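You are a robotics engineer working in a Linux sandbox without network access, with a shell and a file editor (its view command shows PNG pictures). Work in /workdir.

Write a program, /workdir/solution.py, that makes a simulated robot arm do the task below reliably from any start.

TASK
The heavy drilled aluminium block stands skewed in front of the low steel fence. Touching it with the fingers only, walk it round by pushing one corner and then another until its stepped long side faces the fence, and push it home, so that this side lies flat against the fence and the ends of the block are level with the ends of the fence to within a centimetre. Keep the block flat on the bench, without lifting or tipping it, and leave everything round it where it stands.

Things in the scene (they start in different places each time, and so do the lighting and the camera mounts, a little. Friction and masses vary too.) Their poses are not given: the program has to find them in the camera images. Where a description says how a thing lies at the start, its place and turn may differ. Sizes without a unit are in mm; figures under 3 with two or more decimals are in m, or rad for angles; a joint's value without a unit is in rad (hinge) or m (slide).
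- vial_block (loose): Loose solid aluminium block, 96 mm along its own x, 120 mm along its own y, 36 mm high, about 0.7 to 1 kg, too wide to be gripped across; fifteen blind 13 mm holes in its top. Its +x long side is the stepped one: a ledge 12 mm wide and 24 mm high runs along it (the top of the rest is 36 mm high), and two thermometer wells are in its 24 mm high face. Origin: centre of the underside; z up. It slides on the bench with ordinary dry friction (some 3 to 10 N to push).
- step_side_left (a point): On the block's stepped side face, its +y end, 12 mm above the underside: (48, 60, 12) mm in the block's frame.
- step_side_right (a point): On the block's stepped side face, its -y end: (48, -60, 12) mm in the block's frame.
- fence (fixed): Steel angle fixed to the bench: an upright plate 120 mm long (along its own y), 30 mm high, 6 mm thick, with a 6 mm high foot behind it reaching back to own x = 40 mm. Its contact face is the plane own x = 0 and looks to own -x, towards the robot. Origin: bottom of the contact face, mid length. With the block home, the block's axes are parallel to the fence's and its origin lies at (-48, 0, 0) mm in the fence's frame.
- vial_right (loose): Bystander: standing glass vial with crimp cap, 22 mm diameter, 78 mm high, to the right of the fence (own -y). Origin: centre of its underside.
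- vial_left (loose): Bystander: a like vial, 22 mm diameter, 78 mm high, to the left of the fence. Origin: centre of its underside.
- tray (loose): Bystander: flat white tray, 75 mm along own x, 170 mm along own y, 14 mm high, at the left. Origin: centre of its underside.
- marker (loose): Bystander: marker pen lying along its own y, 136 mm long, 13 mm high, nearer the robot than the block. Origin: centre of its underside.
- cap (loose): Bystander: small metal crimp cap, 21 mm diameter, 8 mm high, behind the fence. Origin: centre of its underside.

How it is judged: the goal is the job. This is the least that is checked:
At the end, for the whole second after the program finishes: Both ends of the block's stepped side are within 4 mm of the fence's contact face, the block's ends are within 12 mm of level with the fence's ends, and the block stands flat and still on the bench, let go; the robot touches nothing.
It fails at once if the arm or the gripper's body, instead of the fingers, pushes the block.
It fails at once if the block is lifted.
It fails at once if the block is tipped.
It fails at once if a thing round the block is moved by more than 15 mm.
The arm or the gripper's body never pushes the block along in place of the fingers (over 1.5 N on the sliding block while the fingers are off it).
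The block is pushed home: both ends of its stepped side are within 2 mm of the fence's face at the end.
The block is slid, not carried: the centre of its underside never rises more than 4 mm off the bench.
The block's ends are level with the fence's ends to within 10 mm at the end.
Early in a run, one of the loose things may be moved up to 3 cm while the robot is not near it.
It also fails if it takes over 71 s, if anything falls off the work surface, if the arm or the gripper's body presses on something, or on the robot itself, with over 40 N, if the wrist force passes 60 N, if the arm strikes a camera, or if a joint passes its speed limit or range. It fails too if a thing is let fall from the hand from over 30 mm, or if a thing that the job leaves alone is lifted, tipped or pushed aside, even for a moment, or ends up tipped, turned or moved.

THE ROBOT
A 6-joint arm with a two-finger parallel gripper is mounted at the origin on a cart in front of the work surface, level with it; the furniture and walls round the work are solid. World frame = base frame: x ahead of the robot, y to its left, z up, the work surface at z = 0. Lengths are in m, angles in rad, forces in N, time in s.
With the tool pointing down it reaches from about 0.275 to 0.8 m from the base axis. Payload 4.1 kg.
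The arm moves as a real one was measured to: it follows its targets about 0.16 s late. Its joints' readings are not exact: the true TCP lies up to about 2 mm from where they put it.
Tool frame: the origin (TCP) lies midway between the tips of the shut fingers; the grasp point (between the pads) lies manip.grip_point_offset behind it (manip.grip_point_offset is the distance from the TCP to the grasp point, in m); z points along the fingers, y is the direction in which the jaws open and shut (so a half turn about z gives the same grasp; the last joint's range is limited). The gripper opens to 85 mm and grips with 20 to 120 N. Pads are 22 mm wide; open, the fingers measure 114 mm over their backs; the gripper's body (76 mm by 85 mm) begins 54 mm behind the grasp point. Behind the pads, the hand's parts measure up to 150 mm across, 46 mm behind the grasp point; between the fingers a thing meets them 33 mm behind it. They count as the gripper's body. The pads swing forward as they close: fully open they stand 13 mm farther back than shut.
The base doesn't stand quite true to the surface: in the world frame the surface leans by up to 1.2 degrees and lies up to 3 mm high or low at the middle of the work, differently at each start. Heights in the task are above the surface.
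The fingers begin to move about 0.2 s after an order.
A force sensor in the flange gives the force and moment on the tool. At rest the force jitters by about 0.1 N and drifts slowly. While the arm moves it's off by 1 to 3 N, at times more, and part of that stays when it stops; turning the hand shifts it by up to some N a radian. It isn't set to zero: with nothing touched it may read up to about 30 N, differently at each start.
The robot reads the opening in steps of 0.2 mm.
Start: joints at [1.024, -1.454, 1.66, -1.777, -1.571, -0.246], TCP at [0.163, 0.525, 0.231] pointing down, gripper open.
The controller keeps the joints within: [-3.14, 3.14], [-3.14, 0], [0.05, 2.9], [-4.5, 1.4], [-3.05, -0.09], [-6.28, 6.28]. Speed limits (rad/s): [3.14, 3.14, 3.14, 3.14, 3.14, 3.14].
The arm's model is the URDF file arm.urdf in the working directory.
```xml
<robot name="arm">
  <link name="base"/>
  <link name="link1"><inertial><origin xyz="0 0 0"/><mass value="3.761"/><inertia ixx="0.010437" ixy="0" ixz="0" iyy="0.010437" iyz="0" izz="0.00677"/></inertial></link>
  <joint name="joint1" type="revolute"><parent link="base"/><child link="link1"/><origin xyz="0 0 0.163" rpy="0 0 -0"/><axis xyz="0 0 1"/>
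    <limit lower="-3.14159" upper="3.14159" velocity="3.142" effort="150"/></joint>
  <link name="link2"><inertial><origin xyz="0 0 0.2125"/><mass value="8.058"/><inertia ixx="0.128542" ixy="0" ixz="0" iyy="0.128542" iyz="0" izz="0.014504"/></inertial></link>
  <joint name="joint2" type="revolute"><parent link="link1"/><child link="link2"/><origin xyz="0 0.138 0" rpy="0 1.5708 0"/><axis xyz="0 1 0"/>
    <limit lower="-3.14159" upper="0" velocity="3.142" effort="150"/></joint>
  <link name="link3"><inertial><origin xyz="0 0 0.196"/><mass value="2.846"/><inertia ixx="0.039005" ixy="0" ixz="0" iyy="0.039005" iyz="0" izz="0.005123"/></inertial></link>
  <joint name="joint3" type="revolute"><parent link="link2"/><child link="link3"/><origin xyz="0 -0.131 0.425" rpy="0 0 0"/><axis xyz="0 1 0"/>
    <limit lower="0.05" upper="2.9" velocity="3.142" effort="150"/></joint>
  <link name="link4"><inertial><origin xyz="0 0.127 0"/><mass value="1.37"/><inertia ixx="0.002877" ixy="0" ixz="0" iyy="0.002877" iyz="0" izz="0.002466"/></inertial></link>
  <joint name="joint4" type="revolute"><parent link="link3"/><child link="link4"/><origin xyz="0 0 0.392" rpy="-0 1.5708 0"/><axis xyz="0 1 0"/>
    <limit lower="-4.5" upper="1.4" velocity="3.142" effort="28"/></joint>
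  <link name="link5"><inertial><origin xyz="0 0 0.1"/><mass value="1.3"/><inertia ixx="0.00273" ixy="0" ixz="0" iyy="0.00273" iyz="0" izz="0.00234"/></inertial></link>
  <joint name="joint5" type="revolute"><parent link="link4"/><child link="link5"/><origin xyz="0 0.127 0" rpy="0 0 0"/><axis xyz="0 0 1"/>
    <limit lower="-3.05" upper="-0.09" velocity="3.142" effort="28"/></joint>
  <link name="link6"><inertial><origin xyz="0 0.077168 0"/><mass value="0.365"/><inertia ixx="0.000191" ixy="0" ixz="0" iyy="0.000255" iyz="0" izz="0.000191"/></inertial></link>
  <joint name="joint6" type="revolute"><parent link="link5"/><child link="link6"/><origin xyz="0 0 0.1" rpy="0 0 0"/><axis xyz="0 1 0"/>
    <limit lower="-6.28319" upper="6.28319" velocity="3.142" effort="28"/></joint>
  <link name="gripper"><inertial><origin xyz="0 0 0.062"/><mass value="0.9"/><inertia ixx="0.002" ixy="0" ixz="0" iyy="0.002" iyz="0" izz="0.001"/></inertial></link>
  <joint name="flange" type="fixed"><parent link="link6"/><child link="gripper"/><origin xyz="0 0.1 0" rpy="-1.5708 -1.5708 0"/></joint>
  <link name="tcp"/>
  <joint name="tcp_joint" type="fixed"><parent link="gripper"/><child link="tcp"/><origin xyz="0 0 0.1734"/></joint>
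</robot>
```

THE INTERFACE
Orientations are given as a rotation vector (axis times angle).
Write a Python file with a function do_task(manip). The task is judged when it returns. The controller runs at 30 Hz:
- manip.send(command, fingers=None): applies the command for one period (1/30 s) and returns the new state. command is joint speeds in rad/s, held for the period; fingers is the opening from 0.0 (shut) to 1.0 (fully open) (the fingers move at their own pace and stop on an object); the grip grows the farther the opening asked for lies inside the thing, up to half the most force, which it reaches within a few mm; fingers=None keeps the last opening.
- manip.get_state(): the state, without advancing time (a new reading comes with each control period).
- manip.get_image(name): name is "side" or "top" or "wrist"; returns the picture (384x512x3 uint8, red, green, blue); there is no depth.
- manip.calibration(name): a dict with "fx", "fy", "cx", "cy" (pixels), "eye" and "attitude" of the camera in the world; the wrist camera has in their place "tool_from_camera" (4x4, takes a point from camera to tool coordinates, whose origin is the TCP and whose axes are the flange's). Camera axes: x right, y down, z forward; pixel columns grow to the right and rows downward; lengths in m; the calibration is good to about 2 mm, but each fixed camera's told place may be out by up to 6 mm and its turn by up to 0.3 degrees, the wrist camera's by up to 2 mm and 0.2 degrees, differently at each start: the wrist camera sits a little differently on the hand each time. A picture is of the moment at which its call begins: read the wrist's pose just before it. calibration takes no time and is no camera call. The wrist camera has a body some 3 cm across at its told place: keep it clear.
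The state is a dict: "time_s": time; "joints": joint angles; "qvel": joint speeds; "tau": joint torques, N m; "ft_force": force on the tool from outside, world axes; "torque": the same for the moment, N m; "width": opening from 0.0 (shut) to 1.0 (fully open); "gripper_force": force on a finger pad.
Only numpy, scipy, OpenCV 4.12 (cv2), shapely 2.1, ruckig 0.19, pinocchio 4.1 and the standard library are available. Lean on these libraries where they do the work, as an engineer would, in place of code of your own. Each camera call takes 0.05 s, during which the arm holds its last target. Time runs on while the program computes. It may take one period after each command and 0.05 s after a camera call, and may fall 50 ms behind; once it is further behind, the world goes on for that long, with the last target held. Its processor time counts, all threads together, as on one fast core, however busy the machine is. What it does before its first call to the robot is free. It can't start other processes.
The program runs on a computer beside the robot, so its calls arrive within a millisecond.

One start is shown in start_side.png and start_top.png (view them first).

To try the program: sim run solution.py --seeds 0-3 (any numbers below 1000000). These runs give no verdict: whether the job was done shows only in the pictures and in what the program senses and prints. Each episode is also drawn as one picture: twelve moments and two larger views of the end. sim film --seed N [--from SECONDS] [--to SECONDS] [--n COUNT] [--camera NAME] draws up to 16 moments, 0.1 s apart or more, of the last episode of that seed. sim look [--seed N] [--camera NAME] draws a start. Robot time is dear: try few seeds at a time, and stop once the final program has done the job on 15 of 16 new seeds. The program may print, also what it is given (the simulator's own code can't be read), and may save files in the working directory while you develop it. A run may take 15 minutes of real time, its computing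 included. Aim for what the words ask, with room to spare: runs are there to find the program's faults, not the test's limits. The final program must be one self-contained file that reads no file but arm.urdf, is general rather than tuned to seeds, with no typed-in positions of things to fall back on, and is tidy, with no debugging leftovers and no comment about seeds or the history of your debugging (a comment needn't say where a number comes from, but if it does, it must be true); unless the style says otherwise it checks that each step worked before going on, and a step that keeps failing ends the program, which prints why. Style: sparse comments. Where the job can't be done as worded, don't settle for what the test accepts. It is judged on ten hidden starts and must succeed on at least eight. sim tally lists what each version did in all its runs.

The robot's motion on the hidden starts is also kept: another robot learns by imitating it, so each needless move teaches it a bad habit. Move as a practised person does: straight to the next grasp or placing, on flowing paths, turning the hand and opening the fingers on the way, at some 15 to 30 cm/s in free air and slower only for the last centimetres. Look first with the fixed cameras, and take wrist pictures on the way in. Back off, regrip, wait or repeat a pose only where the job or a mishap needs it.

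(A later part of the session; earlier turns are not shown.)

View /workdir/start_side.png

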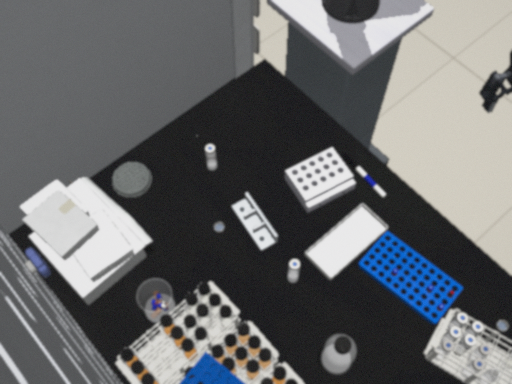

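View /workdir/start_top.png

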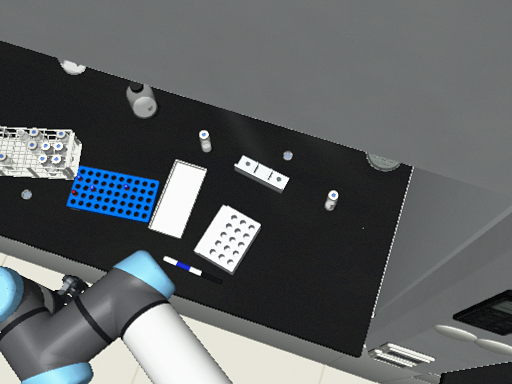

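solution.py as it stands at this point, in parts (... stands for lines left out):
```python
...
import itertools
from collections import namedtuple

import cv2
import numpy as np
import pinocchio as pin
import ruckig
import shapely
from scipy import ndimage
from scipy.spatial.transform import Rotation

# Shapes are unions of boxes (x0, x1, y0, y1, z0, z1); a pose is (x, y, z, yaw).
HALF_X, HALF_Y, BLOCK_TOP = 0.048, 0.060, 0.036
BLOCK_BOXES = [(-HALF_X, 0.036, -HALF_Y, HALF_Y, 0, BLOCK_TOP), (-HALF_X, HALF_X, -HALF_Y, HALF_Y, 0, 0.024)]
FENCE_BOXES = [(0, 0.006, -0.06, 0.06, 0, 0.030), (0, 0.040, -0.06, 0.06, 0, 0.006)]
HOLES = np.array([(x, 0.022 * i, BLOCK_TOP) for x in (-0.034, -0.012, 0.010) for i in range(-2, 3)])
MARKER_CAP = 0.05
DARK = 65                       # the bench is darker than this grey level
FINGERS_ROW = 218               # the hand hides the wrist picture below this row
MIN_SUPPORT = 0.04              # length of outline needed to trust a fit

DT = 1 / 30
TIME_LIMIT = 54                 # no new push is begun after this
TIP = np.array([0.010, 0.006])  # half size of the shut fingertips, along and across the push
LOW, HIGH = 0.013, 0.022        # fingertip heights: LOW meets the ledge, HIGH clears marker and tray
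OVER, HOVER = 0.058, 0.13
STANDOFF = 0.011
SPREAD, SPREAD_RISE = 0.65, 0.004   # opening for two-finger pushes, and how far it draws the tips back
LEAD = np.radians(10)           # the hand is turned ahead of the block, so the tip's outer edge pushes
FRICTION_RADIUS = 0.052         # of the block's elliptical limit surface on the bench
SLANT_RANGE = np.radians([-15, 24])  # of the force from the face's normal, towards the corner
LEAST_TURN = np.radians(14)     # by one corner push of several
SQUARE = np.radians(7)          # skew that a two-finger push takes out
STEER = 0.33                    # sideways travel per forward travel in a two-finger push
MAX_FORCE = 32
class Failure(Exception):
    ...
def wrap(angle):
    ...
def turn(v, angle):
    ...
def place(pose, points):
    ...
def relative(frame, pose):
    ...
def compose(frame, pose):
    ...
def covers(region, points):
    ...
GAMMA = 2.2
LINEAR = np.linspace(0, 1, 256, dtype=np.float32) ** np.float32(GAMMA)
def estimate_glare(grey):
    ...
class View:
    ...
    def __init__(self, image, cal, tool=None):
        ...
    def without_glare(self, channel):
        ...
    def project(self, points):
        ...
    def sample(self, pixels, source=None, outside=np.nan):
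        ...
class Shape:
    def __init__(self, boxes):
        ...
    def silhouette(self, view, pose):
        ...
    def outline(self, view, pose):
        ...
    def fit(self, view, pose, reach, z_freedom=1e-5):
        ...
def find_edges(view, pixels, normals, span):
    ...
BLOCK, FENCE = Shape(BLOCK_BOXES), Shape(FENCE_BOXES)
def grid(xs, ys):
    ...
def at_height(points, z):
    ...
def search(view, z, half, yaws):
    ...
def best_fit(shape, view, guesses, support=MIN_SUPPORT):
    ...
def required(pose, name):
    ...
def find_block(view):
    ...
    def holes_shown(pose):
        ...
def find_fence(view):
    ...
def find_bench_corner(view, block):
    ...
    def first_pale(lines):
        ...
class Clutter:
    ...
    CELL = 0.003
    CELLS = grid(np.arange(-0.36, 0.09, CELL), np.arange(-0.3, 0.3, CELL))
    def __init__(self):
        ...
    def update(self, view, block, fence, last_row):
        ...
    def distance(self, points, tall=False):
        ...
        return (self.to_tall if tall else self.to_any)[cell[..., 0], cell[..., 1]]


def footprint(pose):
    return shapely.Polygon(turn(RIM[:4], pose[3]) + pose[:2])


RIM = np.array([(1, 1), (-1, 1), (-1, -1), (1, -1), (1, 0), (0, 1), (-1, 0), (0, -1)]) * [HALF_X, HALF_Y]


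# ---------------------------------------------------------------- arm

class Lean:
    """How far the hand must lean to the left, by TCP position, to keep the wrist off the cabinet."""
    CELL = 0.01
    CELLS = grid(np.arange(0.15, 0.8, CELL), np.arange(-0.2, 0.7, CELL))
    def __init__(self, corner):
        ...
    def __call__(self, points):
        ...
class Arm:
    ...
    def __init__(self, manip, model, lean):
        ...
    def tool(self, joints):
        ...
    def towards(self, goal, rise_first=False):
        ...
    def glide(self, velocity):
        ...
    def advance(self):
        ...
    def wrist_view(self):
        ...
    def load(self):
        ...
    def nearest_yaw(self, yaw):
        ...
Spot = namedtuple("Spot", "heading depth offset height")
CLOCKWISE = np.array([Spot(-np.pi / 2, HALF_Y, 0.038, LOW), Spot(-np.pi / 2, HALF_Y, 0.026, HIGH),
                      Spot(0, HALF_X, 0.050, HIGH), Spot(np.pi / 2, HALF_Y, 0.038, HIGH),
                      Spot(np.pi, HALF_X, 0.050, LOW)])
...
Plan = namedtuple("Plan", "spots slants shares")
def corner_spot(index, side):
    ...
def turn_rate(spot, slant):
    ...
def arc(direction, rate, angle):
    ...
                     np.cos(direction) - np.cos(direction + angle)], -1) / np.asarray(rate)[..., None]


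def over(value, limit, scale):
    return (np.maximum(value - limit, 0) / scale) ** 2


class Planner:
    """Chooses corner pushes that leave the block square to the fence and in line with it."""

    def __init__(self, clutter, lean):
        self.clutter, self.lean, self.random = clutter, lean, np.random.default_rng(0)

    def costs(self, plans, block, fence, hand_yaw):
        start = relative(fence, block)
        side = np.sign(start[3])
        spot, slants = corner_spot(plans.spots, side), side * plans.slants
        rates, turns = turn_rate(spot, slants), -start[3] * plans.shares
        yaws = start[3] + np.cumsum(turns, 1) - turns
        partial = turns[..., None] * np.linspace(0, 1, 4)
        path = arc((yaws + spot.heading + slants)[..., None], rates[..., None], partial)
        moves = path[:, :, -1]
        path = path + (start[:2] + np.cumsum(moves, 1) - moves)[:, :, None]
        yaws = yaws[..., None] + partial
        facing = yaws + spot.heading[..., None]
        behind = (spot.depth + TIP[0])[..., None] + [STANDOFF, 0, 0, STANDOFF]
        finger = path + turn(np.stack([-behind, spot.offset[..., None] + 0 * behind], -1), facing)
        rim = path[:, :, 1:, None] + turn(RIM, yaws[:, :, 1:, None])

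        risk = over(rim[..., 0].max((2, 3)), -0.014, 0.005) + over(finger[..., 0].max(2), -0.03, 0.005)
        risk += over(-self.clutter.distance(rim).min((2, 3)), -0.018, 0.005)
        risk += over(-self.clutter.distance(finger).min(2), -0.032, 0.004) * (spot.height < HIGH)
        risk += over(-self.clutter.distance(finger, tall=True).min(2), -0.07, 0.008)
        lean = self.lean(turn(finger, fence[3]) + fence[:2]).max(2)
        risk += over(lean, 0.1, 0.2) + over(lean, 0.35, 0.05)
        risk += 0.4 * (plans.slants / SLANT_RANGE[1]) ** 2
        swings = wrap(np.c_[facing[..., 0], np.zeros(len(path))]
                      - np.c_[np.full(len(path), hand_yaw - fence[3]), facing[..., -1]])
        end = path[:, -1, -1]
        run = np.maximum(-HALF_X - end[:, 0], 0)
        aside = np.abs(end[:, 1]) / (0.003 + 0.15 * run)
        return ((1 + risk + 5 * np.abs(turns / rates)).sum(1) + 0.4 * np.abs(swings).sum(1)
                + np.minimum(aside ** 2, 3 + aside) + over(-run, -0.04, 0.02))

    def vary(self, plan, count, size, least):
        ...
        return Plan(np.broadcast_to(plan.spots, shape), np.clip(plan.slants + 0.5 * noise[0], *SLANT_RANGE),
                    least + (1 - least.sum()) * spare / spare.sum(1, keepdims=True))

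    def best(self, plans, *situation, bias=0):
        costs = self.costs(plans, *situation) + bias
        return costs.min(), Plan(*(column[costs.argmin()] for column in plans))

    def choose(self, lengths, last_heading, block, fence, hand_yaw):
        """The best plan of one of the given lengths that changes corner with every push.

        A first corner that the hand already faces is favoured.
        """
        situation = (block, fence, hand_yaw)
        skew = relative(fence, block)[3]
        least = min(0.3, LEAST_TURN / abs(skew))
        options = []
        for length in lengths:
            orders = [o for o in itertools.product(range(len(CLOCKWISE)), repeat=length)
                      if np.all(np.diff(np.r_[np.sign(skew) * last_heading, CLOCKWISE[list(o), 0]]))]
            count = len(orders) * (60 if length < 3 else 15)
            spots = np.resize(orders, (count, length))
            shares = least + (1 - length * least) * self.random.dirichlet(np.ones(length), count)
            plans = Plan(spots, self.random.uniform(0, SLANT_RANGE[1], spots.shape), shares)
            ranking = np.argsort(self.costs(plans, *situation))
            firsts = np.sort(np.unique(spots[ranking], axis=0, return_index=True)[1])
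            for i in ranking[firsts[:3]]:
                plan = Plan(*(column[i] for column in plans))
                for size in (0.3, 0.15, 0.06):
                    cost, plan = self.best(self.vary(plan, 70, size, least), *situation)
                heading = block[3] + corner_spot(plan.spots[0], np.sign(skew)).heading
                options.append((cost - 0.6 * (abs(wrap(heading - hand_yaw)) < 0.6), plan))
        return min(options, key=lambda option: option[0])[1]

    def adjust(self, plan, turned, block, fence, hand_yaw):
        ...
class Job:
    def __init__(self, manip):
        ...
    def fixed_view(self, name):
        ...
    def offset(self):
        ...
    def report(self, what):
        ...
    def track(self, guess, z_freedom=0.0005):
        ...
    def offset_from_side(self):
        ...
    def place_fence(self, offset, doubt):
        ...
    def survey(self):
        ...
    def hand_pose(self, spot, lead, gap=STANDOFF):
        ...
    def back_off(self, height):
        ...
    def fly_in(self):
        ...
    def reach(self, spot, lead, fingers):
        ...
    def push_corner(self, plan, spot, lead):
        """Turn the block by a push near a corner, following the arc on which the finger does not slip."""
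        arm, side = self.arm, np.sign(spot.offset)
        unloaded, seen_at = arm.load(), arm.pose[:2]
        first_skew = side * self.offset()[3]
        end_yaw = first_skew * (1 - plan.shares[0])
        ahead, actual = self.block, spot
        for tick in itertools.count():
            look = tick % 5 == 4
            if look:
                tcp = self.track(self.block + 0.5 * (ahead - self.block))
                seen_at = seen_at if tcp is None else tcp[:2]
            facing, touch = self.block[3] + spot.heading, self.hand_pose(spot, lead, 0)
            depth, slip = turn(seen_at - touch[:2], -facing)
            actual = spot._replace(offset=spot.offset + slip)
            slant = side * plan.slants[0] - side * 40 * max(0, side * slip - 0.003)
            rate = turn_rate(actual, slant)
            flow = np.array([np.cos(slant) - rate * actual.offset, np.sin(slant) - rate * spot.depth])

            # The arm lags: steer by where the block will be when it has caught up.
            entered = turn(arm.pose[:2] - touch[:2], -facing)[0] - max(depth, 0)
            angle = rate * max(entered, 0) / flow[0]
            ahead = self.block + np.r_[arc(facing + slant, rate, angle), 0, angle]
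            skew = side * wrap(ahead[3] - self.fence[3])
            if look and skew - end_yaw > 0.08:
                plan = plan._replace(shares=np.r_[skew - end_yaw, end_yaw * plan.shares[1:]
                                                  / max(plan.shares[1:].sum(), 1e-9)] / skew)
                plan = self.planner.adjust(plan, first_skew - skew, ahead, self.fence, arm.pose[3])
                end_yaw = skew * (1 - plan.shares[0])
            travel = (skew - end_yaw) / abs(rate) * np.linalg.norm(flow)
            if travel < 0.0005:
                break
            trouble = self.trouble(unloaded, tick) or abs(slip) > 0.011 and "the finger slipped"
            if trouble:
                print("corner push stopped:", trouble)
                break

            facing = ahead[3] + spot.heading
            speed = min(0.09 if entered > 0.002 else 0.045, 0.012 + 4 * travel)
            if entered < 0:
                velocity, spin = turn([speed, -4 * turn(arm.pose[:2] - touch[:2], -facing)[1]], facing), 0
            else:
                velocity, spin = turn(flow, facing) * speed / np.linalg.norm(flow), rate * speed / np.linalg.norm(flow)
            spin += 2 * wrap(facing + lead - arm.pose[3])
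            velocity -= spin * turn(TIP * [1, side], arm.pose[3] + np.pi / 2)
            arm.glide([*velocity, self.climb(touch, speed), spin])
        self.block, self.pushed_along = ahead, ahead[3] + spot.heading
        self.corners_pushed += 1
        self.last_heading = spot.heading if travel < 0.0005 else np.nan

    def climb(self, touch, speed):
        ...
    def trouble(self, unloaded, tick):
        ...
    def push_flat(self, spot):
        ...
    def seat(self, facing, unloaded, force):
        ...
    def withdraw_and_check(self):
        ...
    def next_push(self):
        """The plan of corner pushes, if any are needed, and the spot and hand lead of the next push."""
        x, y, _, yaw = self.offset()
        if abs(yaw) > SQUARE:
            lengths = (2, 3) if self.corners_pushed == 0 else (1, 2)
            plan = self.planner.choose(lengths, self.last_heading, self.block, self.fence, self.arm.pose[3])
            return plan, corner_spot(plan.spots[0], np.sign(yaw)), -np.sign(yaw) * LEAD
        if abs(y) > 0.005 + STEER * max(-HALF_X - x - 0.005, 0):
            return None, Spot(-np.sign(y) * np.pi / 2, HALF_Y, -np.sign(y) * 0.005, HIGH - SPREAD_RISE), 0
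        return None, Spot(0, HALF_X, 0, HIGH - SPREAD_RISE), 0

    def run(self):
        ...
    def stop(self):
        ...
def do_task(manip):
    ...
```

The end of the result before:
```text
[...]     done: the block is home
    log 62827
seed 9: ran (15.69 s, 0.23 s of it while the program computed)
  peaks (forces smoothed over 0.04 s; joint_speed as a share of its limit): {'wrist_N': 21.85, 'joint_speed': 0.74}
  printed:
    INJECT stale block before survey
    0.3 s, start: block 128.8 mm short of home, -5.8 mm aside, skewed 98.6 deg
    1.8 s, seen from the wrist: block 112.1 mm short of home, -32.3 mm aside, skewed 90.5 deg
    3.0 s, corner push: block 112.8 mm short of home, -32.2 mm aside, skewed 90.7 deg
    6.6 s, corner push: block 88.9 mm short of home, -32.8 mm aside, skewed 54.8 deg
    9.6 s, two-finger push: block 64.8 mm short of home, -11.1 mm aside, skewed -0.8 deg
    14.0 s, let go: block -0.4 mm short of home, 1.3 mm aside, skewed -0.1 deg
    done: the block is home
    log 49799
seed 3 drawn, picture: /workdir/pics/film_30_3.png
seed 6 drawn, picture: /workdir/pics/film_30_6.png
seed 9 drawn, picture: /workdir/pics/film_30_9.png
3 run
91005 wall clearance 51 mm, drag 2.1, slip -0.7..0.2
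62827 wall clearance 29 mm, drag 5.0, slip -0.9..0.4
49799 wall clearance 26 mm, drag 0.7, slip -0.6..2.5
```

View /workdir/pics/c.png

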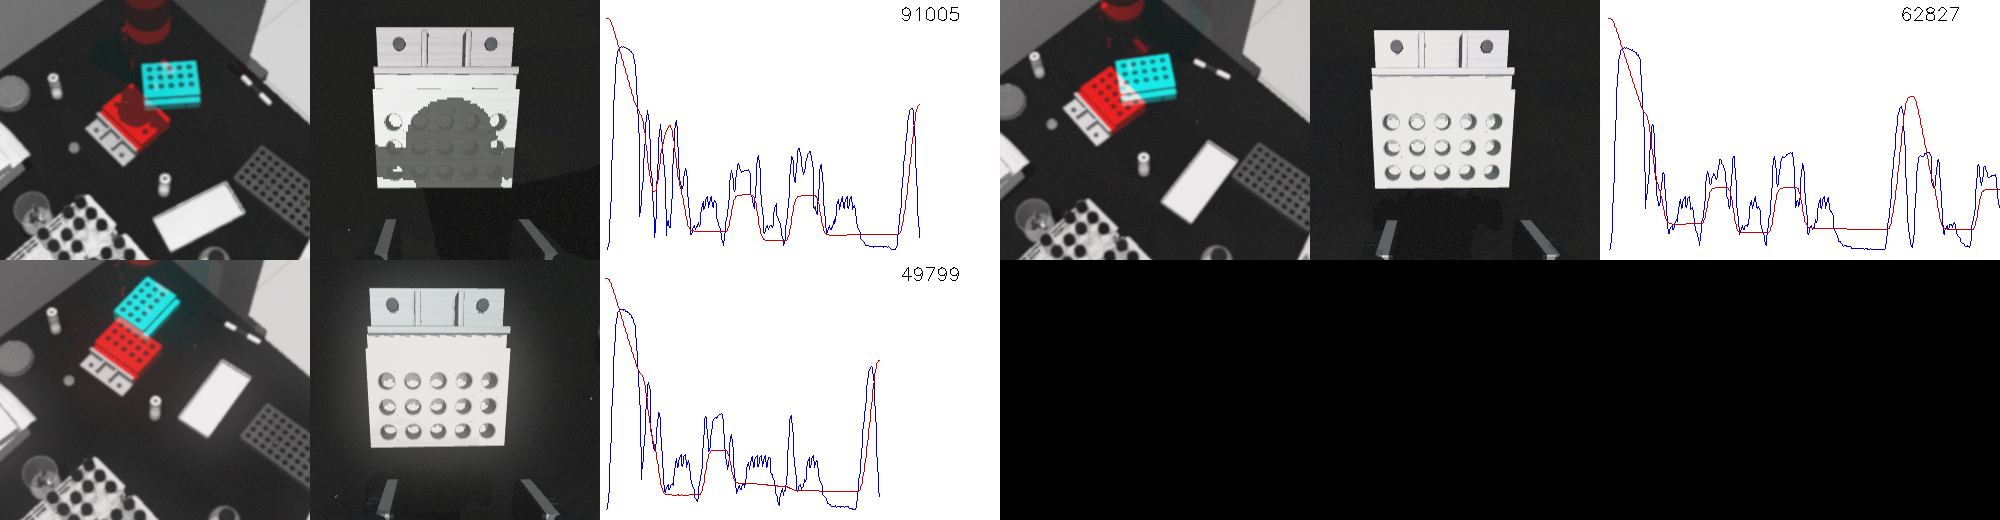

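```bash
cd /workdir; python3 - <<'E'
exec(open('dev/ed.py').read())
s=s.replace("fence, hand_yaw)","fence, hand)").replace("hand_yaw","hand[3]").replace("self.fence, self.arm.pose[3])","self.fence, self.arm.pose)").replace("self.fence, arm.pose[3])","self.fence, arm.pose)")
rep("options.append((cost - 0.6 * (abs(wrap(heading - hand[3])) < 0.6), plan))","""there = abs(wrap(heading - hand[3])) < 0.6 and np.linalg.norm(hand[:2] - block[:2]) < 0.15
                options.append((cost - 0.6 * there, plan))""")
rep("A first corner that the hand already faces is favoured.","A first corner that the hand has already come to is favoured.")
span("        return ((1 + risk","    def vary",'''        effort = (1 + 5 * np.abs(turns / rates)).sum(1) + 0.4 * np.abs(swings).sum(1) + 0.5 * (spot.heading[:, -1] != 0)
        return effort + risk.sum(1) + np.minimum(aside ** 2, 3 + aside) + under(run, 0.04, 0.02)

''')
rep('''

class Planner:''','''

def under(value, limit, scale):
    return over(limit, value, scale)


class Planner:''')
rep("over(-self.clutter.distance(rim).min((2, 3)), -0.018,","under(self.clutter.distance(rim).min((2, 3)), 0.018,")
rep("over(-self.clutter.distance(finger).min(2), -0.032,","under(self.clutter.distance(finger).min(2), 0.032,")
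rep("over(-self.clutter.distance(finger, tall=True).min(2), -0.07,","under(self.clutter.distance(finger, tall=True).min(2), 0.07,")
rep('''

RIM = np.array([(1, 1), (-1, 1), (-1, -1), (1, -1), (1, 0), (0, 1), (-1, 0), (0, -1)]) * [HALF_X, HALF_Y]
''','')
rep("MARKER_CAP = ","RIM = np.array([(1, 1), (-1, 1), (-1, -1), (1, -1), (1, 0), (0, 1), (-1, 0), (0, -1)]) * [HALF_X, HALF_Y]\nMARKER_CAP = ")
rep("from scipy.spatial.transform","from scipy.spatial.transform")
save()
E
cat solution.py; awk 'length>120' solution.py
```

```text
"""Walk the drilled block round with pushes at its corners, then push it home against the fence."""
import itertools
from collections import namedtuple

import cv2
import numpy as np
import pinocchio as pin
import ruckig
import shapely
from scipy import ndimage
from scipy.spatial.transform import Rotation

# Shapes are unions of boxes (x0, x1, y0, y1, z0, z1); a pose is (x, y, z, yaw).
HALF_X, HALF_Y, BLOCK_TOP = 0.048, 0.060, 0.036
BLOCK_BOXES = [(-HALF_X, 0.036, -HALF_Y, HALF_Y, 0, BLOCK_TOP), (-HALF_X, HALF_X, -HALF_Y, HALF_Y, 0, 0.024)]
FENCE_BOXES = [(0, 0.006, -0.06, 0.06, 0, 0.030), (0, 0.040, -0.06, 0.06, 0, 0.006)]
HOLES = np.array([(x, 0.022 * i, BLOCK_TOP) for x in (-0.034, -0.012, 0.010) for i in range(-2, 3)])
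RIM = np.array([(1, 1), (-1, 1), (-1, -1), (1, -1), (1, 0), (0, 1), (-1, 0), (0, -1)]) * [HALF_X, HALF_Y]
MARKER_CAP = 0.05
DARK = 65                       # the bench is darker than this grey level
FINGERS_ROW = 218               # the hand hides the wrist picture below this row
MIN_SUPPORT = 0.04              # length of outline needed to trust a fit

DT = 1 / 30
TIME_LIMIT = 54                 # no new push is begun after this
TIP = np.array([0.010, 0.006])  # half size of the shut fingertips, along and across the push
LOW, HIGH = 0.013, 0.022        # fingertip heights: LOW meets the ledge, HIGH clears marker and tray
OVER, HOVER = 0.058, 0.13
STANDOFF = 0.011
SPREAD, SPREAD_RISE = 0.65, 0.004   # opening for two-finger pushes, and how far it draws the tips back
LEAD = np.radians(10)           # the hand is turned ahead of the block, so the tip's outer edge pushes
FRICTION_RADIUS = 0.052         # of the block's elliptical limit surface on the bench
SLANT_RANGE = np.radians([-15, 24])  # of the force from the face's normal, towards the corner
LEAST_TURN = np.radians(14)     # by one corner push of several
SQUARE = np.radians(7)          # skew that a two-finger push takes out
STEER = 0.33                    # sideways travel per forward travel in a two-finger push
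MAX_FORCE = 32


class Failure(Exception):
    pass


def wrap(angle):
    return (angle + np.pi) % (2 * np.pi) - np.pi


def turn(v, angle):
    v, c, s = np.asarray(v), np.cos(angle), np.sin(angle)
    return np.stack([c * v[..., 0] - s * v[..., 1], s * v[..., 0] + c * v[..., 1]], -1)


def place(pose, points):
    points = np.asarray(points, float)
    return np.concatenate([turn(points, pose[3]) + pose[:2], points[..., 2:] + pose[2]], -1)


def relative(frame, pose):
    return np.r_[turn(pose[:2] - frame[:2], -frame[3]), pose[2] - frame[2], wrap(pose[3] - frame[3])]


def compose(frame, pose):
    return np.r_[place(frame, pose[:3]), frame[3] + pose[3]]


def covers(region, points):
    shapely.prepare(region)
    return shapely.contains_xy(region, points[..., 0], points[..., 1])


# ---------------------------------------------------------------- vision

GAMMA = 2.2
LINEAR = np.linspace(0, 1, 256, dtype=np.float32) ** np.float32(GAMMA)


def estimate_glare(grey):
    """The halo that bright things cast in a picture, in linear light, scaled to match the dark areas."""
    small = cv2.resize(grey, None, fx=0.25, fy=0.25, interpolation=cv2.INTER_AREA)
    halo = cv2.GaussianBlur(np.maximum(LINEAR[small] - 0.3, 0), (0, 0), 6)
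    dark = cv2.dilate(small, np.ones((3, 3), np.uint8)) < 105
    near = dark & (halo > 0.04)
    if near.sum() < 20:
        return np.float32(0)
    gain = np.median((LINEAR[small[near]] - np.median(LINEAR[small[dark]])) / halo[near])
    return cv2.resize(halo * np.float32(np.clip(gain, 0, 0.5)), grey.shape[::-1])


class View:
    """A picture with the pose of its camera."""

    def __init__(self, image, cal, tool=None):
        grey = cv2.cvtColor(image, cv2.COLOR_RGB2GRAY)
        self.image, self.glare = image, estimate_glare(grey)
        self.grey = self.without_glare(grey)
        self.focal, self.centre = np.array([cal["fx"], cal["fy"]]), np.array([cal["cx"], cal["cy"]])
        if tool is None:
            self.axes, self.eye = Rotation.from_rotvec(cal["attitude"]).as_matrix(), np.asarray(cal["eye"])
        else:
            camera = tool @ cal["tool_from_camera"]
            self.axes, self.eye = camera[:3, :3], camera[:3, 3]

    def without_glare(self, channel):
        return 255 * np.maximum(LINEAR[channel] - self.glare, LINEAR[DARK // 3]) ** np.float32(1 / GAMMA)

    def project(self, points):
        p = (points - self.eye) @ self.axes
        return self.focal * p[..., :2] / np.maximum(p[..., 2:], 1e-3) + self.centre

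    def sample(self, pixels, source=None, outside=np.nan):
        source = self.grey if source is None else source
        return cv2.remap(source, pixels.astype(np.float32), None, cv2.INTER_LINEAR, borderValue=outside)


class Shape:
    def __init__(self, boxes):
        self.corners = np.array([list(itertools.product(b[:2], b[2:4], b[4:])) for b in boxes])
        points, along = [], []
        for box in self.corners:
            for a, b in itertools.combinations(box, 2):
                length = np.linalg.norm(b - a)
                if np.count_nonzero(b - a) == 1 and length > 0.01:
                    steps = np.arange(0.003, length - 0.002, 0.003)
                    points += [a + (b - a) * s / length for s in steps]
                    along += [(b - a) / length] * len(steps)
        unique = np.unique(np.round(points, 5), axis=0, return_index=True)[1]
        self.points, self.along = np.array(points)[unique], np.array(along)[unique]

    def silhouette(self, view, pose):
        hulls = shapely.convex_hull(shapely.multipoints(view.project(place(pose, self.corners))))
        return shapely.union_all(hulls)

    def outline(self, view, pose):
        """The edge points on the silhouette, with their pixels and outward normals."""
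        pixels = view.project(place(pose, self.points))
        tangent = view.project(place(pose, self.points + 1e-3 * self.along)) - pixels
        normals = turn(tangent, np.pi / 2) / (np.linalg.norm(tangent, axis=1, keepdims=True) + 1e-9)
        region = self.silhouette(view, pose)
        ahead, behind = (covers(region, pixels + side * normals) for side in (0.2, -0.2))
        normals[ahead] *= -1
        keep = ahead != behind
        return self.points[keep], pixels[keep], normals[keep]

    def fit(self, view, pose, reach, z_freedom=1e-5):
        """Fit the outline to edges against the dark bench, searched up to `reach` metres away.

        Returns the pose and the length of outline that supports it in its worst-known direction.
        """
        start, pose = pose, np.array(pose, float)
        scale = view.focal[0] / np.linalg.norm(pose[:3] - view.eye)
        for span in (reach * scale, reach * scale / 2, reach * scale / 4, 0):
            span = max(span, 2.5)
            points, pixels, normals = self.outline(view, pose)
            offset = find_edges(view, pixels, normals, span)
            seen = np.isfinite(offset)
            if seen.sum() < 15:
                return start, 0.0
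            points, normals = points[seen], normals[seen]
            edges = pixels[seen] + offset[seen, None] * normals
            for width in (span, span / 2, span / 3):
                now = view.project(place(pose, points))
                error = np.sum((edges - now) * normals, 1)
                jac = np.stack([np.sum((view.project(place(pose + d, points)) - now) * normals, 1) * 1e5
                                for d in np.eye(4) * 1e-5], 1)
                weighted = jac.T / (1 + (error / width) ** 2) ** 2
                prior = np.diag(1 / np.array([0.02, 0.02, z_freedom, 0.3]) ** 2)
                pose += np.linalg.solve(weighted @ jac + prior, weighted @ error + prior @ (start - pose))
        good = normals[np.abs(error) < 1.2]
        return pose, 0.003 * np.linalg.eigvalsh(good.T @ good)[0]


def find_edges(view, pixels, normals, span):
    """Distance along each normal to the nearest step down to the bench's darkness, or nan."""
    step, gap = 0.5, 5
    t = np.arange(-int(span / step) - gap, int(span / step) + gap + 1) * step
    profile = view.sample(pixels[:, None] + t[:, None] * normals[:, None])
    inner, outer = profile[:, :-2 * gap], profile[:, 2 * gap:]
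    drop = profile[:, :-2] - profile[:, 2:]
    before, here, after = drop[:, gap - 2:-gap], drop[:, gap - 1:1 - gap], drop[:, gap:2 - gap]
    valid = (here >= before) & (here > after) & (here > 7) & (outer < DARK) & (inner > 1.5 * outer + 8)
    t = t[gap:-gap]
    rows, best = np.arange(len(pixels)), np.argmin(np.where(valid, np.abs(t), np.inf), 1)
    a, b, c = before[rows, best], here[rows, best], after[rows, best]
    return np.where(valid.any(1), t[best] + step * 0.5 * (a - c) / np.minimum(a - 2 * b + c, -1e-6), np.nan)


BLOCK, FENCE = Shape(BLOCK_BOXES), Shape(FENCE_BOXES)


def grid(xs, ys):
    return np.stack(np.meshgrid(xs, ys, indexing="ij"), -1)


def at_height(points, z):
    return np.concatenate([points, np.full(points.shape[:-1] + (1,), z)], -1)


def search(view, z, half, yaws):
    """Poses of the best matches to a pale rectangle at height z with dark bench round it."""
    cell = 0.006
    cells = grid(np.arange(0.2, 0.86, cell), np.arange(-0.5, 0.7, cell))
    pale = np.clip((view.without_glare(view.image.min(2)) - DARK) / 40, 0, 1)
    plan = view.sample(view.project(at_height(cells, z)), cv2.blur(pale, (3, 3)), 0)
    window = grid(*[np.arange(-16, 17) * cell] * 2)
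    found = []
    for yaw in yaws:
        edge = np.max(np.abs(turn(window, -yaw)) - half, -1)
        inside, rim = edge < 0, (edge > 0.002) & (edge < 0.016)
        score = cv2.filter2D(plan, -1, (inside / inside.sum() - rim / rim.sum()).astype(np.float32))
        best = np.unravel_index(score.argmax(), score.shape)
        found.append((score[best], np.r_[cells[best], 0, yaw]))
    return [pose for _, pose in sorted(found, key=lambda f: -f[0])[:3]]


def best_fit(shape, view, guesses, support=MIN_SUPPORT):
    pose, found = max((shape.fit(view, guess, 0.02) for guess in guesses), key=lambda fit: fit[1])
    return pose if found >= support else None


def required(pose, name):
    if pose is None:
        raise Failure(f"cannot find the {name}")
    return pose


def find_block(view):
    """Of the block-sized outlines, the one with dark holes where the block has them."""
    def holes_shown(pose):
        holes, lands = (view.sample(view.project(place(pose, HOLES + shift))[None], blurred, 0)
                        for shift in ([0, 0, 0], [0.011, 0.011, 0]))
        return np.percentile(1 - holes / (lands + 1), 15)

    blurred = cv2.blur(view.grey, (3, 3))
    guesses = search(view, 0.03, (HALF_X, HALF_Y), np.radians(range(0, 180, 15)))
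    fits = [BLOCK.fit(view, guess + [0, 0, 0, quarter * np.pi / 2], 0.02) for guess in guesses for quarter in range(4)]
    poses = [pose for pose, support in fits if support > MIN_SUPPORT and holes_shown(pose) > 0.1]
    return max(poses, key=holes_shown, default=None)


def find_fence(view):
    middles = search(view, 0.01, (0.022, 0.06), np.radians(range(-40, 41, 10)))
    return best_fit(FENCE, view, [compose(m, np.array([-0.02, 0, 0, 0])) for m in middles])


def find_bench_corner(view, block):
    """The bench's near right corner, where the tall cabinet beside it begins."""
    def first_pale(lines):
        profile = np.median(view.sample(view.project(at_height(lines, 0)), outside=255), axis=1)
        return lines[np.argmax(profile > 1.4 * np.minimum.accumulate(profile) + 8), 0]

    steps = np.arange(0, 1, 0.001)
    y = first_pale(grid(block[0] + steps[:150:10], block[1] - 0.09 - steps).transpose(1, 0, 2))[1]
    x = first_pale(grid(block[0] - steps, y + steps[20:80:5]))[0]
    return np.array([x, y])


class Clutter:
    """Distances to the things round the block, mapped in the fence's frame."""
    CELL = 0.003
    CELLS = grid(np.arange(-0.36, 0.09, CELL), np.arange(-0.3, 0.3, CELL))

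    def __init__(self):
        self.taken = np.zeros(self.CELLS.shape[:2], np.uint8)

    def update(self, view, block, fence, last_row):
        pixels = view.project(place(fence, at_height(self.CELLS, 0.008)))
        level = view.sample(pixels, view.without_glare(view.image.max(2)))
        known = shapely.union(BLOCK.silhouette(view, block), FENCE.silhouette(view, fence))
        known = known.buffer(0.006 * view.focal[0] / np.linalg.norm(block[:3] - view.eye), quad_segs=2)
        seen = np.isfinite(level) & (pixels[..., 1] < last_row) & ~covers(known, pixels)
        self.taken[seen] = level[seen] > DARK + 10
        self.taken[covers(footprint(relative(fence, block)), self.CELLS)] = 0
        things = ndimage.binary_opening(self.taken, np.ones((2, 2))).astype(np.uint8)
        # The vials stand beside the fence; the things nearer the robot are low.
        tall = things * (self.CELLS[..., 0] > -0.07)
        thin = cv2.morphologyEx(things - tall, cv2.MORPH_TOPHAT, np.ones((7, 7), np.uint8))
        for contour in cv2.findContours(thin, cv2.RETR_EXTERNAL, cv2.CHAIN_APPROX_SIMPLE)[0]:
            middle, size, angle = cv2.minAreaRect(contour)
            width, length = (np.sort(size) + 1) * self.CELL
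            if 0.008 < width < 0.022 and 0.02 < length < 0.11 and cv2.contourArea(contour) > 0.7 * np.prod(size):
                # The marker's black cap does not show on the bench, and may be at either end.
                size = np.where(np.array(size) == max(size), (length + 2 * MARKER_CAP) / self.CELL, size)
                cv2.fillPoly(things, [np.int32(np.round(cv2.boxPoints((middle, tuple(size), angle))))], 1)
        self.to_any, self.to_tall = (cv2.distanceTransform(1 - m, cv2.DIST_L2, 5) * self.CELL
                                     for m in (things, tall))

    def distance(self, points, tall=False):
        cell = np.clip(np.rint((points - self.CELLS[0, 0]) / self.CELL).astype(int), 0, np.array(self.taken.shape) - 1)
        return (self.to_tall if tall else self.to_any)[cell[..., 0], cell[..., 1]]


def footprint(pose):
    return shapely.Polygon(turn(RIM[:4], pose[3]) + pose[:2])


# ---------------------------------------------------------------- arm

class Lean:
    """How far the hand must lean to the left, by TCP position, to keep the wrist off the cabinet."""
    CELL = 0.01
    CELLS = grid(np.arange(0.15, 0.8, CELL), np.arange(-0.2, 0.7, CELL))

    def __init__(self, corner):
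        leans = np.radians(np.arange(0, 30.1, 0.5))
        x, y = self.CELLS[..., :1], self.CELLS[..., 1:] + 0.273 * np.sin(leans)
        radius = np.hypot(x, y)
        pan = np.arctan2(y, x) - np.arcsin(0.134 / radius)
        # The end of joint 4's housing, as a ball of 45 mm radius, is kept 22 mm clear.
        out = np.sqrt(radius ** 2 - 0.134 ** 2) - 0.1
        ball = turn(np.stack([out, np.full_like(out, -0.013)], -1), pan)
        clear = np.linalg.norm(np.maximum((ball - corner) * [-1, 1], 0), axis=-1) > 0.045 + 0.022
        clear[..., -1] = True
        self.table = ndimage.gaussian_filter(leans[clear.argmax(-1)], 1.5, mode="nearest")
< truncated lines 314-518 >
...fence]), "fence from the side")
        self.clutter = Clutter()
        self.clutter.update(top, self.block, self.fence, np.inf)
        lean = Lean(find_bench_corner(top, self.block))
        self.arm, self.planner = Arm(manip, model, lean), Planner(self.clutter, lean)
        self.corners_pushed, self.misses = 0, 0
        self.pushed_along, self.last_heading = None, np.nan

    def fixed_view(self, name):
        return View(self.manip.get_image(name), self.manip.calibration(name))

    def offset(self):
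        return relative(self.fence, self.block)

    def report(self, what):
        x, y, _, yaw = self.offset()
        print(f"{self.arm.state['time_s']:.1f} s, {what}: block {(-HALF_X - x) * 1e3:.1f} mm short of home, "
              f"{y * 1e3:.1f} mm aside, skewed {np.degrees(yaw):.1f} deg")

    def track(self, guess, z_freedom=0.0005):
        """Update the block's pose from the wrist camera; returns where the TCP was, or None."""
        view, tcp = self.arm.wrist_view()
        pose, support = BLOCK.fit(view, guess, 0.012, z_freedom)
        if support < MIN_SUPPORT:
            self.misses += 1
            return None
        self.block, self.misses = pose, 0
        return tcp

    def offset_from_side(self):
        """The block's pose in the fence's frame as the side camera sees the two, or None."""
        view = self.fixed_view("side")
        expected = compose(self.side_fence, self.offset() * [1, 1, 0, 1])
        pose, support = BLOCK.fit(view, expected, 0.012)
        if support < 2 * MIN_SUPPORT or np.linalg.norm(pose[:2] - expected[:2]) > 0.01:
            shifts = grid(*[(-0.025, 0, 0.025)] * 2).reshape(-1, 2)
            pose = best_fit(BLOCK, view, [expected + [*shift, 0, 0] for shift in shifts], 3 * MIN_SUPPORT)
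        return None if pose is None else relative(self.side_fence, pose)

    def place_fence(self, offset, doubt):
        """Put the fence in the wrist camera's world, by way of the block that both cameras see."""
        if offset is not None:
            self.fence, self.fence_doubt = compose(self.block, relative(offset, np.zeros(4))), doubt

    def survey(self):
        """From above: find the block again, in case it has been moved, and what lies round it."""
        view, _ = self.arm.wrist_view()
        offset = self.offset_from_side()
        if offset is not None:
            self.block = compose(self.fence, offset)
        pose, support = BLOCK.fit(view, self.block, 0.04 if offset is None else 0.02, 0.004)
        if support < MIN_SUPPORT:
            return False
        self.block, self.misses = pose, 0
        self.place_fence(offset, 0.008)
        self.clutter.update(view, self.block, self.fence, FINGERS_ROW)
        return True

    def hand_pose(self, spot, lead, gap=STANDOFF):
        """The hand's pose with the fingertips `gap` short of a spot on the block."""
        facing = self.block[3] + spot.heading
        tip = self.block[:2] + turn([-spot.depth - gap, spot.offset], facing)
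        lean = self.arm.lean(tip)
        overhang = max(0, lean * np.sin(facing)) * (BLOCK_TOP - spot.height)
        xy = tip - turn(TIP * [1, -np.sign(lead)], facing + lead) - turn([overhang, 0], facing)
        return np.r_[xy, self.block[2] + spot.height + TIP[0] * lean * (spot.height >= HIGH), self.arm.nearest_yaw(facing + lead)]

    def back_off(self, height):
        """Take the fingers off the face last pushed, rising to `height` above the bench."""
        arm, start = self.arm, self.arm.pose
        goal = start.copy()
        if self.pushed_along is not None:
            goal[:2] -= turn([STANDOFF, 0], self.pushed_along)
            while np.linalg.norm(arm.pose[:2] - goal[:2]) > STANDOFF - 0.002:
                arm.towards(goal)
        goal[2] = max(start[2], self.block[2] + height)
        while (arm.pose[2] < min(goal[2] - 0.003, self.block[2] + BLOCK_TOP + 0.004)
               or np.linalg.norm(arm.pose[:2] - goal[:2]) > 0.004):
            arm.towards(goal, rise_first=True)
        self.pushed_along = None
        return goal

    def fly_in(self):
        self.back_off(OVER)
        for _ in range(3):
            goal = self.hand_pose(*self.next_push()[1:3])
            goal[2] = self.block[2] + HOVER
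            while self.arm.towards(goal) > 0.2:
                pass
            if self.survey():
                return self.report("seen from the wrist")
        raise Failure("the wrist camera cannot find the block")

    def reach(self, spot, lead, fingers):
        """Bring the fingertips down in front of a spot; False if the block is not where it was thought to be."""
        arm = self.arm
        same_face = self.pushed_along is not None and abs(wrap(self.pushed_along - self.block[3] - spot.heading)) < 0.5
        arm.fingers = fingers
        self.back_off(0 if same_face else OVER)
        above = self.hand_pose(spot, lead)
        above[2] = self.block[2] + OVER
        while not same_face and arm.towards(above, rise_first=arm.pose[2] < above[2]) > 0.2:
            pass
        if self.track(self.block, 0.001) is None:
            return False
        if fingers and self.offset()[0] < -HALF_X - 0.01:
            self.place_fence(self.offset_from_side(), 0.003)
        goal = self.hand_pose(spot, lead)
        if not same_face and turn(above[:2] - goal[:2], -goal[3])[0] > STANDOFF - 0.002:
            return False
        while arm.towards(goal) > 0.12:
            pass
        for _ in range(30):
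            if abs(arm.state["width"] - fingers) < 0.1:
                return True
            arm.towards(goal)
        raise Failure("the fingers do not move as ordered")

    def push_corner(self, plan, spot, lead):
        """Turn the block by a push near a corner, following the arc on which the finger does not slip."""
        arm, side = self.arm, np.sign(spot.offset)
        unloaded, seen_at = arm.load(), arm.pose[:2]
        first_skew = side * self.offset()[3]
        end_yaw = first_skew * (1 - plan.shares[0])
        ahead, actual = self.block, spot
        for tick in itertools.count():
            look = tick % 5 == 4
            if look:
                tcp = self.track(self.block + 0.5 * (ahead - self.block))
                seen_at = seen_at if tcp is None else tcp[:2]
            facing, touch = self.block[3] + spot.heading, self.hand_pose(spot, lead, 0)
            depth, slip = turn(seen_at - touch[:2], -facing)
            actual = spot._replace(offset=spot.offset + slip)
            slant = side * plan.slants[0] - side * 40 * max(0, side * slip - 0.003)
            rate = turn_rate(actual, slant)
            flow = np.array([np.cos(slant) - rate * actual.offset, np.sin(slant) - rate * spot.depth])

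            # The arm lags: steer by where the block will be when it has caught up.
            entered = turn(arm.pose[:2] - touch[:2], -facing)[0] - max(depth, 0)
            angle = rate * max(entered, 0) / flow[0]
            ahead = self.block + np.r_[arc(facing + slant, rate, angle), 0, angle]
            skew = side * wrap(ahead[3] - self.fence[3])
            if look and skew - end_yaw > 0.08:
                plan = plan._replace(shares=np.r_[skew - end_yaw, end_yaw * plan.shares[1:]
                                                  / max(plan.shares[1:].sum(), 1e-9)] / skew)
                plan = self.planner.adjust(plan, first_skew - skew, ahead, self.fence, arm.pose)
                end_yaw = skew * (1 - plan.shares[0])
            travel = (skew - end_yaw) / abs(rate) * np.linalg.norm(flow)
            if travel < 0.0005:
                break
            trouble = self.trouble(unloaded, tick) or abs(slip) > 0.011 and "the finger slipped"
            if trouble:
                print("corner push stopped:", trouble)
                break

            facing = ahead[3] + spot.heading
            speed = min(0.09 if entered > 0.002 else 0.045, 0.012 + 4 * travel)
            if entered < 0:
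                velocity, spin = turn([speed, -4 * turn(arm.pose[:2] - touch[:2], -facing)[1]], facing), 0
            else:
                velocity, spin = turn(flow, facing) * speed / np.linalg.norm(flow), rate * speed / np.linalg.norm(flow)
            spin += 2 * wrap(facing + lead - arm.pose[3])
            velocity -= spin * turn(TIP * [1, side], arm.pose[3] + np.pi / 2)
            arm.glide([*velocity, self.climb(touch, speed), spin])
        self.block, self.pushed_along = ahead, ahead[3] + spot.heading
        self.corners_pushed += 1
        self.last_heading = spot.heading if travel < 0.0005 else np.nan

    def climb(self, touch, speed):
        """Follow the bench's slope, but never rise so steeply as to drag the block's edge up."""
        return min(4 * (touch[2] - self.arm.pose[2]), 0.02 * speed)

    def trouble(self, unloaded, tick):
        if np.linalg.norm((self.arm.load() - unloaded)[:2]) > MAX_FORCE:
            return "too much force"
        if self.misses >= 3:
            return "lost sight of the block"
        if tick * DT > 8:
            return "the block does not get there"
        return None

    def push_flat(self, spot):
        """Slide the block, held square by two fingers: into line with the fence, or home against it."""
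        arm, home = self.arm, spot.heading == 0
        facing = self.fence[3] + spot.heading
        unloaded, seen_at, forces, sliding = arm.load(), arm.pose[:2], [], []
        ahead = self.block
        for tick in itertools.count():
            if tick % 5 == 4:
                tcp = self.track(self.block + 0.5 * (ahead - self.block))
                seen_at = seen_at if tcp is None else tcp[:2]
            touch = self.hand_pose(spot, 0, 0)
            lag = turn(arm.pose[:2] - seen_at, -facing)
            depth = turn(seen_at - touch[:2], -facing)[0]
            entered = lag[0] + min(depth, 0)
            ahead = self.block + np.r_[turn(lag, facing) * max(entered, 0) / max(lag[0], 1e-6), 0, 0]
            left, aside = turn(place(self.fence, [-HALF_X, 0, 0])[:2] - ahead[:2], -facing)

            forces.append(-turn((arm.load() - unloaded)[:2], -facing)[0])
            if depth > -0.003 and left > 0.003 + self.fence_doubt:
                sliding.append(forces[-1])
            drag = np.median(sliding) if len(sliding) > 5 else 5.0
            if home and left < 0.009 + self.fence_doubt and np.mean(forces[-2:]) > drag + 4:
                self.seat(facing, unloaded, np.clip(2 * drag + 4, 10, 22))
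                break
            if not home and left < 0.0005:
                break
            trouble = self.trouble(unloaded, tick) or left < -0.009 - self.fence_doubt and "no fence was felt"
            if trouble:
                print("flat push stopped:", trouble)
                break

            speed = np.clip(4 * (left - min(entered, 0) - self.fence_doubt * home), 0.0065, 0.09 if entered > 0.002 else 0.045)
            slope = np.clip(aside / max(0.6 * left, 0.008), -STEER, STEER) if home and entered > 0 and left > 0 else 0
            arm.glide([*turn([speed, speed * slope], facing), self.climb(touch, speed), 5 * wrap(facing - arm.pose[3])])
        self.block, self.pushed_along = ahead, facing

    def seat(self, facing, unloaded, force):
        """Press the block on the fence, yielding sideways and in yaw so that it comes to lie flat."""
        settled = 0
        for _ in range(45):
            load = self.arm.load() - unloaded
            error = turn(load[:2], -facing) + [force, 0]
            even = abs(load[2]) < 0.018 * force and abs(error[1]) < 0.45 * force
            settled = settled + 1 if even and error[0] < 0.25 * force else 0
            if settled >= 4:
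                return
            spin = np.clip(0.05 * load[2], -0.03, 0.03)
            velocity = np.clip(1.5e-4 * error, -0.003, 0.003) - [0, spin * (2 * HALF_X + TIP[0])]
            self.arm.glide([*turn(velocity, facing), 0, spin])

    def withdraw_and_check(self):
        """Lift the hand clear, and see block and fence in one wrist picture."""
        goal = self.back_off(OVER)
        goal[:3] = place(self.fence, [-0.085, 0, HOVER + 0.02])
        while self.arm.towards(goal, rise_first=True) > 0:
            pass
        for _ in range(4):
            self.arm.towards(goal)
        view, _ = self.arm.wrist_view()
        block, support = BLOCK.fit(view, self.block, 0.015, 0.002)
        expected = np.r_[self.fence[:2], block[2], self.fence[3]]
        fence = best_fit(FENCE, view, [expected + [0, y, 0, 0] for y in (0, -0.015, 0.015)])
        if support < MIN_SUPPORT or fence is None:
            raise Failure("the block was pushed to the fence, but the result cannot be seen")
        self.block, self.fence, self.fence_doubt = block, fence, 0.003
        self.report("let go")
        ends = place(self.offset(), [(HALF_X, HALF_Y, 0), (HALF_X, -HALF_Y, 0)])
        return ends[:, 0].min() > -0.0017 and abs(self.offset()[1]) < 0.006

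    def next_push(self):
        """The plan of corner pushes, if any are needed, and the spot and hand lead of the next push."""
        x, y, _, yaw = self.offset()
        if abs(yaw) > SQUARE:
            lengths = (2, 3) if self.corners_pushed == 0 else (1, 2)
            plan = self.planner.choose(lengths, self.last_heading, self.block, self.fence, self.arm.pose)
            return plan, corner_spot(plan.spots[0], np.sign(yaw)), -np.sign(yaw) * LEAD
        if abs(y) > 0.005 + STEER * max(-HALF_X - x - 0.005, 0):
            return None, Spot(-np.sign(y) * np.pi / 2, HALF_Y, -np.sign(y) * 0.005, HIGH - SPREAD_RISE), 0
        return None, Spot(0, HALF_X, 0, HIGH - SPREAD_RISE), 0

    def run(self):
        self.report("start")
        lost = True
        for _ in range(10):
            if self.arm.state["time_s"] > TIME_LIMIT:
                raise Failure("out of time")
            if lost or self.misses >= 3:
                self.fly_in()
            plan, spot, lead = self.next_push()
            lost = not self.reach(spot, lead, 0.0 if plan else SPREAD)
            if lost:
                continue
            self.report("corner push" if plan else "two-finger push")
            if plan:
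                self.push_corner(plan, spot, lead)
            else:
                self.push_flat(spot)
                if spot.heading == 0 and self.withdraw_and_check():
                    return
        raise Failure("the block is not home after ten tries")

    def stop(self):
        goal = self.back_off(OVER)
        while self.arm.towards(goal) > 0:
            pass


def do_task(manip):
    job = None
    try:
        job = Job(manip)
        job.run()
        print("done: the block is home")
    except Failure as why:
        print("giving up:", why)
        if job:
            job.stop()
        return np.r_[xy, self.block[2] + spot.height + TIP[0] * lean * (spot.height >= HIGH), self.arm.nearest_yaw(facing + lead)]
            speed = np.clip(4 * (left - min(entered, 0) - self.fence_doubt * home), 0.0065, 0.09 if entered > 0.002 else 0.045)
```

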